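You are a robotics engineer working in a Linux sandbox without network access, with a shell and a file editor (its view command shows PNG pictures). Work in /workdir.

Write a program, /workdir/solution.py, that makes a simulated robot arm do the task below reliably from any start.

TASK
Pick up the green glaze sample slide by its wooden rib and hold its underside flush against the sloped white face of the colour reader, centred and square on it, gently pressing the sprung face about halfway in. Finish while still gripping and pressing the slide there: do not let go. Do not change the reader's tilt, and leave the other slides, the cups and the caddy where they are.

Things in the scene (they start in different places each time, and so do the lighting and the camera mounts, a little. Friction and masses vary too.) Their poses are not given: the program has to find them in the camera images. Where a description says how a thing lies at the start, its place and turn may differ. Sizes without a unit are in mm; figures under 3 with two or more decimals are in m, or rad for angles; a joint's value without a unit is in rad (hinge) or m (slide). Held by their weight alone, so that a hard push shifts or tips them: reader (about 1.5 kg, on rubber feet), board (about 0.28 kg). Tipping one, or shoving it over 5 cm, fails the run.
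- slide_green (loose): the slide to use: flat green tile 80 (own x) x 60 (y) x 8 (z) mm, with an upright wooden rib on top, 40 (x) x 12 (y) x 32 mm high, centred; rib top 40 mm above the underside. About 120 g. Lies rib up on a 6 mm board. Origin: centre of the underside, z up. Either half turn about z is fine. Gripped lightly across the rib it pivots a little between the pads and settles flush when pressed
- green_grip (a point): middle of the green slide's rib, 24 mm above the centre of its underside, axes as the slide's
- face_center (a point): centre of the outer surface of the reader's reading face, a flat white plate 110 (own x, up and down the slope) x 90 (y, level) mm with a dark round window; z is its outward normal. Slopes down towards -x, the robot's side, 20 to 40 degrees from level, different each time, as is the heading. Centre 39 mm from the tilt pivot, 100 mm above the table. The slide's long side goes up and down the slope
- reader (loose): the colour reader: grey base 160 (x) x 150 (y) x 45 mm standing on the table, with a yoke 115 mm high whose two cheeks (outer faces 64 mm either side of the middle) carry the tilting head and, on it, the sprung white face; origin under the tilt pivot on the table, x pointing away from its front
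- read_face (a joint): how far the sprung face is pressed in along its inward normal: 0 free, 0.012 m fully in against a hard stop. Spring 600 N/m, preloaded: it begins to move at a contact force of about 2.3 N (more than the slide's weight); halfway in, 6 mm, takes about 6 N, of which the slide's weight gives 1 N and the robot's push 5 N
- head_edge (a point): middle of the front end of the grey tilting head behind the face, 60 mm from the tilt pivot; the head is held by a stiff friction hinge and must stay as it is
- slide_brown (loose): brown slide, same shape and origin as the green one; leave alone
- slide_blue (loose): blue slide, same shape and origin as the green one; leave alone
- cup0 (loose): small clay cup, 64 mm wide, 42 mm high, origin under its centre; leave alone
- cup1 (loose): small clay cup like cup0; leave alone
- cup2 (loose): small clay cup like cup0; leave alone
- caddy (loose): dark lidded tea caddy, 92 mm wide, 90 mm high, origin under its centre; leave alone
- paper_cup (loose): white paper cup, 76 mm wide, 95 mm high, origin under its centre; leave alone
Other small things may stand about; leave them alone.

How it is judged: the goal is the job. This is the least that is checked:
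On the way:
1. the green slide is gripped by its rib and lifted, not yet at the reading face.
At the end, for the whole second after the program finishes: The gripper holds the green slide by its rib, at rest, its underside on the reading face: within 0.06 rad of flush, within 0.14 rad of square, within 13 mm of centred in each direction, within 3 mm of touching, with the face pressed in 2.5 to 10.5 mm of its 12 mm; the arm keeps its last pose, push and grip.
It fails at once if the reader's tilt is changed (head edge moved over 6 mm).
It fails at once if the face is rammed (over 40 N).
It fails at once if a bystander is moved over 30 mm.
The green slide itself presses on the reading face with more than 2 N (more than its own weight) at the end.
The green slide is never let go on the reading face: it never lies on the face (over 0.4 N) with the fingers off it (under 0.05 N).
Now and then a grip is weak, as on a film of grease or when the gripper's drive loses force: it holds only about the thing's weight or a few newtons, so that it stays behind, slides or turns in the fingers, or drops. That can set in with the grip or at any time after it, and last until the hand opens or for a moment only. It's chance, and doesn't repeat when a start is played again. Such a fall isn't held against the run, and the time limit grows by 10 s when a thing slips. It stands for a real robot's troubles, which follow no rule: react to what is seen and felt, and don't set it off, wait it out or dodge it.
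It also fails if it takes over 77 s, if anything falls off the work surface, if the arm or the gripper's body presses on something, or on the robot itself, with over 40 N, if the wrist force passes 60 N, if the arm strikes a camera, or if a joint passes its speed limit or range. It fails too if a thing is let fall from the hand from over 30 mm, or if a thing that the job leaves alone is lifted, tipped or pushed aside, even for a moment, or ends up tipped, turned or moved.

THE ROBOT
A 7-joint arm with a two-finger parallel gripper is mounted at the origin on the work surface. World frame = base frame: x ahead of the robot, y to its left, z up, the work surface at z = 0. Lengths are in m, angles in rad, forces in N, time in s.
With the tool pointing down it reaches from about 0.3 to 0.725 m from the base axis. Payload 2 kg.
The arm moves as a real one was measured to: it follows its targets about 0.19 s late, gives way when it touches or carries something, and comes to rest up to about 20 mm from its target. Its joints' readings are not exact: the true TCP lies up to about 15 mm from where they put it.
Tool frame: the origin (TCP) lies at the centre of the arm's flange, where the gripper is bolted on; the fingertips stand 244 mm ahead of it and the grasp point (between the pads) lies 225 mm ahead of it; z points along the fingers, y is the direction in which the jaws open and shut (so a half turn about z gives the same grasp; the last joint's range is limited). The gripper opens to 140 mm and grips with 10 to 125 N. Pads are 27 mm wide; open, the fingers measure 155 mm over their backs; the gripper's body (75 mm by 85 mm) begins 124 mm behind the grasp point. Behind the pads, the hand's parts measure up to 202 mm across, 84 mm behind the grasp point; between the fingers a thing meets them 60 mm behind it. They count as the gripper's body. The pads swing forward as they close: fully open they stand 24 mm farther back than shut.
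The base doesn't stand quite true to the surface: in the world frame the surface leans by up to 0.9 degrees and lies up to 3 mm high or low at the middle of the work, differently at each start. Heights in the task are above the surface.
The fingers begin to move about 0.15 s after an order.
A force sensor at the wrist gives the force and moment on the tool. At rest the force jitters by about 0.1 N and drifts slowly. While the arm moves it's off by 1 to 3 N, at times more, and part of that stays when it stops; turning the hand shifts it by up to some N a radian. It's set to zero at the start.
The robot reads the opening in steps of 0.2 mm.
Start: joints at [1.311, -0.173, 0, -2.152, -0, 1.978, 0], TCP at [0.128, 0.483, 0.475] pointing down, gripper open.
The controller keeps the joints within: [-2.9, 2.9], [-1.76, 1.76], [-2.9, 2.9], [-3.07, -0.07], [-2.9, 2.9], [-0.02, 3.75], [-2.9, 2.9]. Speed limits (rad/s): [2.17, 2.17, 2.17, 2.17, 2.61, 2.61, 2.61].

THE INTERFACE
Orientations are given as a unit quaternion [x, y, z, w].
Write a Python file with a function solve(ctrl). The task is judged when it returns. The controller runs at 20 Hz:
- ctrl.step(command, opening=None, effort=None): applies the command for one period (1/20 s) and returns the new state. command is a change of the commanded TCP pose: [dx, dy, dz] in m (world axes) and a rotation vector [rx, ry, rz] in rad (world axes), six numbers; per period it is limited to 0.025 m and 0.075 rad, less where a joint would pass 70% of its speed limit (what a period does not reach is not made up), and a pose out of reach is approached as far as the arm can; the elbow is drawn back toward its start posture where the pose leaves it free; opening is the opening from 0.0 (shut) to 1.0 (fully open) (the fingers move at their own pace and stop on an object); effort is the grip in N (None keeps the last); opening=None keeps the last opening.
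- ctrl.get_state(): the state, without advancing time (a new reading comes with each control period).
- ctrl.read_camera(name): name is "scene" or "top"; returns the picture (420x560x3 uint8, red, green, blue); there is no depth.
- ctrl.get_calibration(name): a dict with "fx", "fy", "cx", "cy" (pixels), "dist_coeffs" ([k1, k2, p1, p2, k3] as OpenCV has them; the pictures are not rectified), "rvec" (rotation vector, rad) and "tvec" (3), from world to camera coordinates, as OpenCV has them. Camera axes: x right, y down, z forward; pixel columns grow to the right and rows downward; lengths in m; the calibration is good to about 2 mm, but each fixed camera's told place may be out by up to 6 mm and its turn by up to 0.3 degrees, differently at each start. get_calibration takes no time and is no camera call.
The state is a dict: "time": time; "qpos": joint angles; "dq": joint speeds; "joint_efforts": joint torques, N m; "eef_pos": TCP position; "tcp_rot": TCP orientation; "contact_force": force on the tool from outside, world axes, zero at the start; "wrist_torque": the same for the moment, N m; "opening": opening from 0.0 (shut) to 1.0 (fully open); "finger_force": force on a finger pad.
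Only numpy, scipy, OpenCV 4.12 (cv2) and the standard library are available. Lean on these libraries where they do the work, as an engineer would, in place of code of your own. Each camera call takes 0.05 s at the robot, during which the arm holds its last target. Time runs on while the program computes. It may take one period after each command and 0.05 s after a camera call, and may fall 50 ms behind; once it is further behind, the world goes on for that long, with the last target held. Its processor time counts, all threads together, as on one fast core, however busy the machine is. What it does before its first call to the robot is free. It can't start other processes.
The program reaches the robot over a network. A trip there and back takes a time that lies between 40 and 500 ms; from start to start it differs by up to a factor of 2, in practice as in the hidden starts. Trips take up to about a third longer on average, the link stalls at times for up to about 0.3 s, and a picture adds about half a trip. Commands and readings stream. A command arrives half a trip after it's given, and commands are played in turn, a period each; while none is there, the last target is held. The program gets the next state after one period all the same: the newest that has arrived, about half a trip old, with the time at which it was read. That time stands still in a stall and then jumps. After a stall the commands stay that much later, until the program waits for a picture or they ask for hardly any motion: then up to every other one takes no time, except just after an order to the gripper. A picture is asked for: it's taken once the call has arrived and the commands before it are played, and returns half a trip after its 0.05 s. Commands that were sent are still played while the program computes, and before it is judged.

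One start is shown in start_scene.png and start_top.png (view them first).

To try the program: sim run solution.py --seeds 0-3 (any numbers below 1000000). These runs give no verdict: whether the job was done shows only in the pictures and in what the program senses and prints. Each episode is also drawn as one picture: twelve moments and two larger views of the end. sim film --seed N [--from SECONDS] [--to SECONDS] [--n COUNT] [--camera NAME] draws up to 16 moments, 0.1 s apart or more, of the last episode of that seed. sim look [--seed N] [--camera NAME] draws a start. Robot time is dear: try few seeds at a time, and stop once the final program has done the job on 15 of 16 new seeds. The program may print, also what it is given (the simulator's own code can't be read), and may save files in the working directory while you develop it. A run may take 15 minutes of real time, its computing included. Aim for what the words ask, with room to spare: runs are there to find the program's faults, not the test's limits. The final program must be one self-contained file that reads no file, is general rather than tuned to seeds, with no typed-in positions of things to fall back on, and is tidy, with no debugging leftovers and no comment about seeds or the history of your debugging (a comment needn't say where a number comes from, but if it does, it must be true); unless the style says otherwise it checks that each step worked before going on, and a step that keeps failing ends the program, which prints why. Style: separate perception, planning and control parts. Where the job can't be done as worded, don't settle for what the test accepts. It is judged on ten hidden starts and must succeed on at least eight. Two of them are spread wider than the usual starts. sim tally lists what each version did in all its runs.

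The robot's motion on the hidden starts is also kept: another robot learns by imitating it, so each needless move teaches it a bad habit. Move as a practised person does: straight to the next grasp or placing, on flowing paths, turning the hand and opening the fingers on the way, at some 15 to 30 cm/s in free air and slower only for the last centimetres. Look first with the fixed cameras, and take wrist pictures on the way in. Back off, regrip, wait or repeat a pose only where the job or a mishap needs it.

View /workdir/start_scene.png

View /workdir/start_top.png

```bash
cd /workdir; ls -la; sim --help; sim run --help; sim look --help; sim film --help; nproc; python3 -V
```

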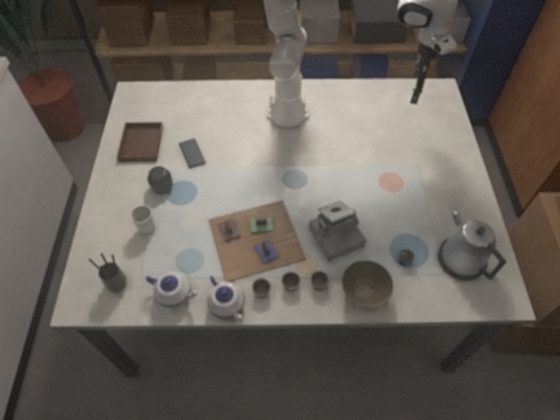

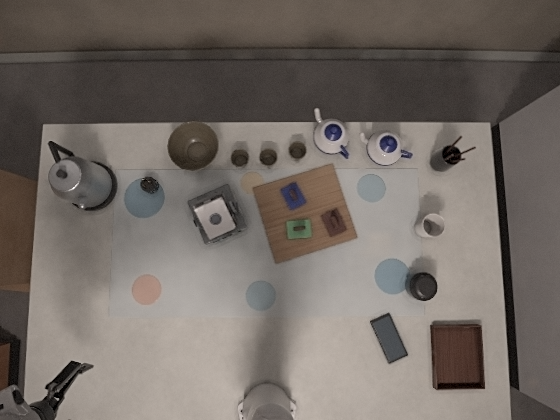

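```text
total 572
drwxr-xr-x  3 agent agent   4096 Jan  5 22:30 .
drwxr-xr-x 23 root  root    4096 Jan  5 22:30 ..
drwxr-xr-x  2 agent agent   4096 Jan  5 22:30 pics
-rw-r--r--  1 agent agent 286152 Jan  1  1970 start_scene.png
-rw-r--r--  1 agent agent 286681 Jan  1  1970 start_top.png
usage: sim [-h] {run,look,film,tally} ...

positional arguments:
  {run,look,film,tally}

options:
  -h, --help            show this help message and exit
usage: sim run [-h] [--seeds SEEDS] [--film] program

positional arguments:
  program

options:
  -h, --help     show this help message and exit
  --seeds SEEDS
  --film
usage: sim look [-h] [--seed SEED] [--camera CAMERA]

options:
  -h, --help       show this help message and exit
  --seed SEED
  --camera CAMERA
usage: sim film [-h] [--seed SEED] [--from START] [--to STOP] [--n N]
                [--camera CAMERA]

options:
  -h, --help       show this help message and exit
  --seed SEED
  --from START
  --to STOP
  --n N
  --camera CAMERA
4
Python 3.13.15
```

```bash
cd /workdir; ls pics; sim look --seed 1; sim look --seed 2 --camera top; ls -la pics; sim tally; python3 -c "
import cv2,glob
for f in glob.glob('pics/*'): print(f,cv2.imread(f).shape)
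a=cv2.imread('start_top.png')[150:280,170:370];b=cv2.imread('start_scene.png')[170:300,190:390]
import numpy as np
cv2.imwrite('z.png',cv2.resize(np.vstack([a,b]),None,fx=5,fy=5,interpolation=cv2.INTER_CUBIC))"; pip list 2>/dev/null
```

View /workdir/z.png

```text
picture: /workdir/pics/look_1.png
picture: /workdir/pics/look_2.png
total 584
drwxr-xr-x 2 agent agent   4096 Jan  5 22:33 .
drwxr-xr-x 3 agent agent   4096 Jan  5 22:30 ..
-rw-r--r-- 1 agent agent 296489 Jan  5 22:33 look_1.png
-rw-r--r-- 1 agent agent 290036 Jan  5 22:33 look_2.png
no runs yet
pics/look_1.png (420, 560, 3)
pics/look_2.png (420, 560, 3)
```

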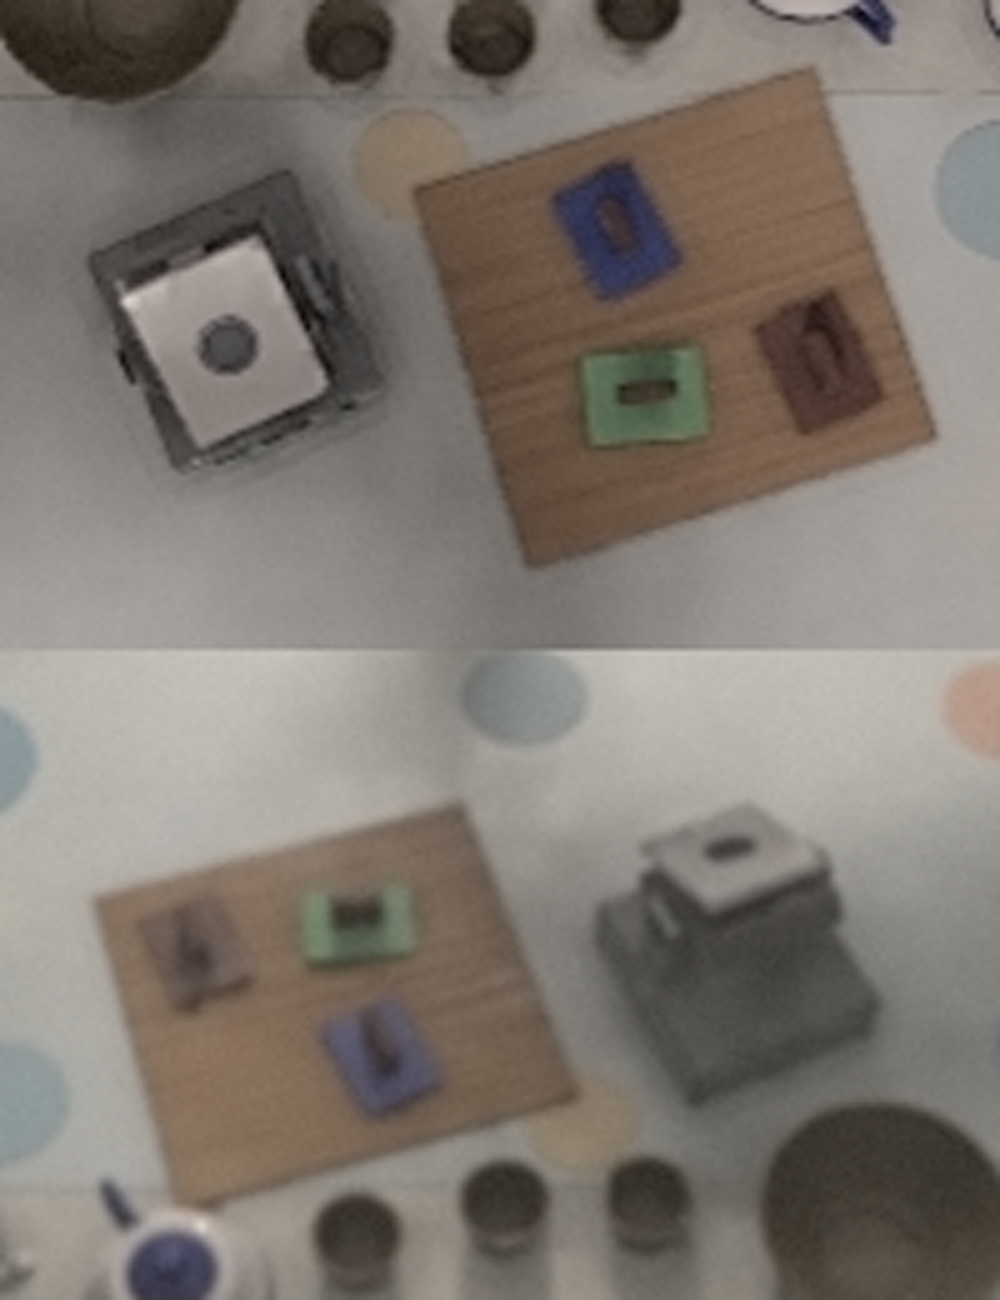

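```bash
cd /workdir; mkdir -p data; cat > cap.py <<'E'
import numpy as np, pickle, time
def solve(ctrl):
    s=ctrl.get_state()
    d={'cal':{n:ctrl.get_calibration(n) for n in('scene','top')},'s':s}
    d['img']={n:[] for n in d['cal']}
    for k in range(2):
        for n in d['cal']:
            d['img'][n].append(ctrl.read_camera(n)); print(ctrl.get_state()['time'])
    print(d['cal']); print(s)
    pickle.dump(d,open('data/cap_%d.pkl'%int(abs(d['cal']['top']['tvec'][0])*1e7),'wb'))
E
time sim run cap.py --seeds 0-7; ls data pics
```

```text
seed 0: ran (3.27 s)
  peaks (forces smoothed over 0.04 s; joint_speed as a share of its limit): {'wrist_N': 0.05, 'joint_speed': 0.0}
  printed:
    0.3333
    0.85
    1.3333
    1.8083
    {'scene': {'fx': 460.35931321740446, 'fy': 460.35931321740446, 'cx': 280.21759854301354, 'cy': 214.25902167938904, 'dist_coeffs': array([-0.04272633,  0.        ,  0.        ,  0.        ,  0.        ]), 'rvec': array([ 1.85984482,  1.91524924, -0.56029463]), 'tvec': array([ 0.06215856, -0.44129128,  2.02005952])}, 'top': {'fx': 376.0866374845048, 'fy': 376.0866374845048, 'cx': 279.02504029552523, 'cy': 210.3367874454267, 'dist_coeffs': array([-0.03944302,  0.        ,  0.        ,  0.        ,  0.        ]), 'rvec': array([ 2.14423981, -2.16090902,  0.13129926]), 'tvec': array([-0.06179412,  0.6229629 ,  1.18360705])}}
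    {'time': 0.0, 'qpos': array([ 1.31099231e+00, -1.70594415e-01,  1.47898188e-05, -2.15259718e+00,
           -3.25785163e-07,  1.97839106e+00,  1.44772335e-05]), 'dq': array([-0.00370147, -0.00192874, -0.00317729, -0.00024942,  0.00160764,
            0.00548164,  0.00060379]), 'joint_efforts': array([ -0.07944041, -26.47505502,  -0.25381686,  24.14861987,
             0.64279925,   2.61187413,  -0.02749212]), 'eef_pos': array([0.12849853, 0.48344904, 0.47326769]), 'tcp_rot': array([ 0.79274423,  0.60955174, -0.00143071,  0.0011019 ]), 'contact_force': array([0., 0., 0.]), 'wrist_torque': array([-0.00152784, -0.00098826, -0.00229811]), 'finger_force': 0.0, 'opening': 0.9999428571428571}
seed 1: ran (3.56 s)
  peaks (forces smoothed over 0.04 s; joint_speed as a share of its limit): {'wrist_N': 0.04, 'joint_speed': 0.0}
  printed:
    0.375
    0.975
    1.5333
    2.075
    {'scene': {'fx': 460.35931321740446, 'fy': 460.35931321740446, 'cx': 280.21759854301354, 'cy': 214.25902167938904, 'dist_coeffs': array([-0.04272633,  0.        ,  0.        ,  0.        ,  0.        ]), 'rvec': array([ 1.87857825,  1.8686862 , -0.57715748]), 'tvec': array([ 0.03495527, -0.44481022,  1.99807038])}, 'top': {'fx': 376.0866374845048, 'fy': 376.0866374845048, 'cx': 279.02504029552523, 'cy': 210.3367874454267, 'dist_coeffs': array([-0.03944302,  0.        ,  0.        ,  0.        ,  0.        ]), 'rvec': array([ 2.13459988, -2.17816597,  0.13326847]), 'tvec': array([-0.03876534,  0.62009907,  1.20547286])}}
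    {'time': 0.0, 'qpos': array([ 1.31100164e+00, -1.70548130e-01,  1.90996609e-06, -2.15258914e+00,
            2.58315850e-06,  1.97842307e+00, -3.89543982e-06]), 'dq': array([-0.00326535,  0.00010067,  0.00368156,  0.00322075,  0.0019921 ,
            0.00273708,  0.00187614]), 'joint_efforts': array([ -0.33579533, -26.1130586 ,  -0.54007396,  24.24252217,
             0.65594967,   2.64956047,  -0.02674644]), 'eef_pos': array([0.1285032 , 0.48345961, 0.47325114]), 'tcp_rot': array([ 0.79274001,  0.60955723, -0.00143467,  0.00110186]), 'contact_force': array([0., 0., 0.]), 'wrist_torque': array([ 0.0022678 , -0.00518863,  0.00153511]), 'finger_force': 0.0, 'opening': 0.9999428571428571}
seed 2: ran (3.25 s)
  peaks (forces smoothed over 0.04 s; joint_speed as a share of its limit): {'wrist_N': 0.03, 'joint_speed': 0.0}
  printed:
    0.325
    0.825
    1.325
    1.8083
    {'scene': {'fx': 460.35931321740446, 'fy': 460.35931321740446, 'cx': 280.21759854301354, 'cy': 214.25902167938904, 'dist_coeffs': array([-0.04272633,  0.        ,  0.        ,  0.        ,  0.        ]), 'rvec': array([ 1.87151873,  1.91299926, -0.57482441]), 'tvec': array([ 0.07579622, -0.46235382,  2.01543736])}, 'top': {'fx': 376.0866374845048, 'fy': 376.0866374845048, 'cx': 279.02504029552523, 'cy': 210.3367874454267, 'dist_coeffs': array([-0.03944302,  0.        ,  0.        ,  0.        ,  0.        ]), 'rvec': array([ 2.17510595, -2.14155312,  0.16239656]), 'tvec': array([-0.07570734,  0.62350025,  1.20177165])}}
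    {'time': 0.0, 'qpos': array([ 1.31101403e+00, -1.70594023e-01,  7.66850999e-06, -2.15260178e+00,
           -7.59076970e-06,  1.97842137e+00,  2.26969716e-06]), 'dq': array([ 0.0022157 ,  0.00099597,  0.00209274, -0.00268135,  0.0014865 ,
            0.00090596,  0.00076541]), 'joint_efforts': array([-1.72106268e-02, -2.65502027e+01, -2.04071328e-01,  2.41320720e+01,
            6.50249589e-01,  2.60656038e+00, -5.12002789e-02]), 'eef_pos': array([0.12849266, 0.48345314, 0.47326797]), 'tcp_rot': array([ 0.79273517,  0.60956356, -0.00141901,  0.00109634]), 'contact_force': array([0., 0., 0.]), 'wrist_torque': array([ 0.00057114,  0.00297967, -0.00162284]), 'finger_force': 0.0, 'opening': 0.9999428571428571}
seed 3: ran (2.98 s)
  peaks (forces smoothed over 0.04 s; joint_speed as a share of its limit): {'wrist_N': 0.06, 'joint_speed': 0.0}
  printed:
    0.2917
    0.7
    1.1
    1.5583
    {'scene': {'fx': 460.35931321740446, 'fy': 460.35931321740446, 'cx': 280.21759854301354, 'cy': 214.25902167938904, 'dist_coeffs': array([-0.04272633,  0.        ,  0.        ,  0.        ,  0.        ]), 'rvec': array([ 1.88278805,  1.91811259, -0.56268616]), 'tvec': array([ 0.0778806 , -0.46859055,  2.00773087])}, 'top': {'fx': 376.0866374845048, 'fy': 376.0866374845048, 'cx': 279.02504029552523, 'cy': 210.3367874454267, 'dist_coeffs': array([-0.03944302,  0.        ,  0.        ,  0.        ,  0.        ]), 'rvec': array([ 2.17913132, -2.13005213,  0.11291979]), 'tvec': array([-0.05354514,  0.59920975,  1.21181189])}}
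    {'time': 0.0, 'qpos': array([ 1.31100512e+00, -1.70584603e-01, -1.63446877e-06, -2.15259613e+00,
            1.49323092e-05,  1.97841048e+00,  5.20012677e-06]), 'dq': array([ 4.45504083e-04,  2.62680444e-03, -4.83639885e-04, -1.43696300e-03,
            2.94753012e-04, -1.93436399e-03, -6.65353590e-05]), 'joint_efforts': array([ 3.49161434e-01, -2.64623647e+01,  2.07832010e-01,  2.41274005e+01,
            6.64124161e-01,  2.62512789e+00, -2.44920904e-02]), 'eef_pos': array([0.12850054, 0.48345229, 0.47326497]), 'tcp_rot': array([ 0.79274429,  0.60955168, -0.00143161,  0.00109199]), 'contact_force': array([0., 0., 0.]), 'wrist_torque': array([-0.00150932, -0.00209823, -0.00320856]), 'finger_force': 0.0, 'opening': 0.9999428571428571}
seed 4: ran (3.76 s)
  peaks (forces smoothed over 0.04 s; joint_speed as a share of its limit): {'wrist_N': 0.05, 'joint_speed': 0.0}
  printed:
    0.4167
    1.025
    1.65
    2.2333
    {'scene': {'fx': 460.35931321740446, 'fy': 460.35931321740446, 'cx': 280.21759854301354, 'cy': 214.25902167938904, 'dist_coeffs': array([-0.04272633,  0.        ,  0.        ,  0.        ,  0.        ]), 'rvec': array([ 1.86640927,  1.88483415, -0.6032095 ]), 'tvec': array([ 0.0428286 , -0.4193882 ,  2.03084861])}, 'top': {'fx': 376.0866374845048, 'fy': 376.0866374845048, 'cx': 279.02504029552523, 'cy': 210.3367874454267, 'dist_coeffs': array([-0.03944302,  0.        ,  0.        ,  0.        ,  0.        ]), 'rvec': array([ 2.16001664, -2.13621495,  0.12751479]), 'tvec': array([-0.05284433,  0.62322097,  1.20884141])}}
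    {'time': 0.0, 'qpos': array([ 1.31100373e+00, -1.70544105e-01,  5.13710049e-06, -2.15257201e+00,
            4.34861271e-06,  1.97841763e+00, -1.51272485e-05]), 'dq': array([-0.00118109, -0.00125571, -0.0017877 ,  0.00122395,  0.00144029,
           -0.00108106,  0.00011787]), 'joint_efforts': array([ -0.22945458, -26.12801842,  -0.45059201,  24.22628024,
             0.63646906,   2.67318817,  -0.05537752]), 'eef_pos': array([0.12850128, 0.48346338, 0.47325674]), 'tcp_rot': array([ 0.79273519,  0.60956349, -0.00143196,  0.00109909]), 'contact_force': array([0., 0., 0.]), 'wrist_torque': array([ 0.00595963, -0.00428045,  0.00639996]), 'finger_force': 0.0, 'opening': 0.9999428571428571}
seed 5: ran (3.16 s)
  peaks (forces smoothed over 0.04 s; joint_speed as a share of its limit): {'wrist_N': 0.04, 'joint_speed': 0.0}
  printed:
    0.3
    0.7833
    1.2333
    1.7
    {'scene': {'fx': 460.35931321740446, 'fy': 460.35931321740446, 'cx': 280.21759854301354, 'cy': 214.25902167938904, 'dist_coeffs': array([-0.04272633,  0.        ,  0.        ,  0.        ,  0.        ]), 'rvec': array([ 1.84475068,  1.92489976, -0.55302028]), 'tvec': array([ 0.08176386, -0.4544837 ,  2.00892341])}, 'top': {'fx': 376.0866374845048, 'fy': 376.0866374845048, 'cx': 279.02504029552523, 'cy': 210.3367874454267, 'dist_coeffs': array([-0.03944302,  0.        ,  0.        ,  0.        ,  0.        ]), 'rvec': array([ 2.14280798, -2.17713423,  0.13865229]), 'tvec': array([-0.05420318,  0.61158654,  1.19531643])}}
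    {'time': 0.0, 'qpos': array([ 1.31100577e+00, -1.70609696e-01,  2.97155959e-06, -2.15262034e+00,
            6.13635286e-06,  1.97839624e+00, -1.77583498e-05]), 'dq': array([-0.00185904, -0.00309072,  0.00103976, -0.00022926,  0.00144775,
           -0.00482673, -0.00219149]), 'joint_efforts': array([-8.79923106e-02, -2.66189704e+01, -2.83046579e-01,  2.40919297e+01,
            6.31892726e-01,  2.59722049e+00, -1.87012848e-02]), 'eef_pos': array([0.12849602, 0.48344363, 0.47326484]), 'tcp_rot': array([ 0.79273464,  0.60956421, -0.00143421,  0.00109955]), 'contact_force': array([0., 0., 0.]), 'wrist_torque': array([-0.00050366,  0.00134813,  0.00216107]), 'finger_force': 0.0, 'opening': 0.9999428571428571}
seed 6: ran (3.53 s)
  peaks (forces smoothed over 0.04 s; joint_speed as a share of its limit): {'wrist_N': 0.08, 'joint_speed': 0.0}
  printed:
    0.3667
    0.8917
    1.5167
    2.0667
    {'scene': {'fx': 460.35931321740446, 'fy': 460.35931321740446, 'cx': 280.21759854301354, 'cy': 214.25902167938904, 'dist_coeffs': array([-0.04272633,  0.        ,  0.        ,  0.        ,  0.        ]), 'rvec': array([ 1.87522901,  1.89109032, -0.57296795]), 'tvec': array([ 0.04713263, -0.44624891,  2.01944054])}, 'top': {'fx': 376.0866374845048, 'fy': 376.0866374845048, 'cx': 279.02504029552523, 'cy': 210.3367874454267, 'dist_coeffs': array([-0.03944302,  0.        ,  0.        ,  0.        ,  0.        ]), 'rvec': array([ 2.18294828, -2.155356  ,  0.10970266]), 'tvec': array([-0.07643178,  0.62429327,  1.21142503])}}
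    {'time': 0.0, 'qpos': array([ 1.31099159e+00, -1.70570979e-01,  2.23543304e-06, -2.15259157e+00,
           -1.06609548e-05,  1.97842806e+00, -1.68431870e-06]), 'dq': array([ 3.50203615e-05, -1.65407894e-03, -1.07539023e-03,  1.37373542e-03,
            9.26696814e-04, -9.16753835e-04,  4.90322990e-04]), 'joint_efforts': array([ -0.28722452, -26.22107144,  -0.52103308,  24.19917877,
             0.618411  ,   2.6446408 ,  -0.04205833]), 'eef_pos': array([0.12850791, 0.48345513, 0.47326186]), 'tcp_rot': array([ 0.79274206,  0.6095546 , -0.00142088,  0.00109894]), 'contact_force': array([0., 0., 0.]), 'wrist_torque': array([0.0026219 , 0.00095414, 0.00121606]), 'finger_force': 0.0, 'opening': 0.9999428571428571}
seed 7: ran (3.93 s)
  peaks (forces smoothed over 0.04 s; joint_speed as a share of its limit): {'wrist_N': 0.04, 'joint_speed': 0.0}
  printed:
    0.425
    1.0583
    1.725
    2.4167
    {'scene': {'fx': 460.35931321740446, 'fy': 460.35931321740446, 'cx': 280.21759854301354, 'cy': 214.25902167938904, 'dist_coeffs': array([-0.04272633,  0.        ,  0.        ,  0.        ,  0.        ]), 'rvec': array([ 1.89832998,  1.88540121, -0.56510251]), 'tvec': array([ 0.06149238, -0.45440786,  1.98162128])}, 'top': {'fx': 376.0866374845048, 'fy': 376.0866374845048, 'cx': 279.02504029552523, 'cy': 210.3367874454267, 'dist_coeffs': array([-0.03944302,  0.        ,  0.        ,  0.        ,  0.        ]), 'rvec': array([ 2.16185142, -2.1021696 ,  0.12950721]), 'tvec': array([-0.0591706 ,  0.61520975,  1.17933016])}}
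    {'time': 0.0, 'qpos': array([ 1.31099491e+00, -1.70601771e-01,  4.60686574e-07, -2.15262429e+00,
            4.58907526e-06,  1.97839861e+00, -2.22291251e-06]), 'dq': array([ 0.00015037, -0.00010808,  0.00277866, -0.00261585,  0.00122991,
            0.00140062, -0.00138805]), 'joint_efforts': array([ 1.29312809e-01, -2.66443456e+01, -1.00231636e-01,  2.41390395e+01,
            6.41238244e-01,  2.57463530e+00, -2.65375839e-02]), 'eef_pos': array([0.12850278, 0.48344249, 0.47325921]), 'tcp_rot': array([ 0.79274324,  0.60955301, -0.00143768,  0.00110284]), 'contact_force': array([0., 0., 0.]), 'wrist_torque': array([-0.00320049,  0.00214332,  0.00580638]), 'finger_force': 0.0, 'opening': 0.9999428571428571}
8 run
data:
cap_387653.pkl
cap_528443.pkl
cap_535451.pkl
cap_542031.pkl
cap_591705.pkl
cap_617941.pkl
cap_757073.pkl
cap_764317.pkl

pics:
look_1.png
look_2.png

real	0m10.831s
user	0m0.024s
sys	0m0.007s
```

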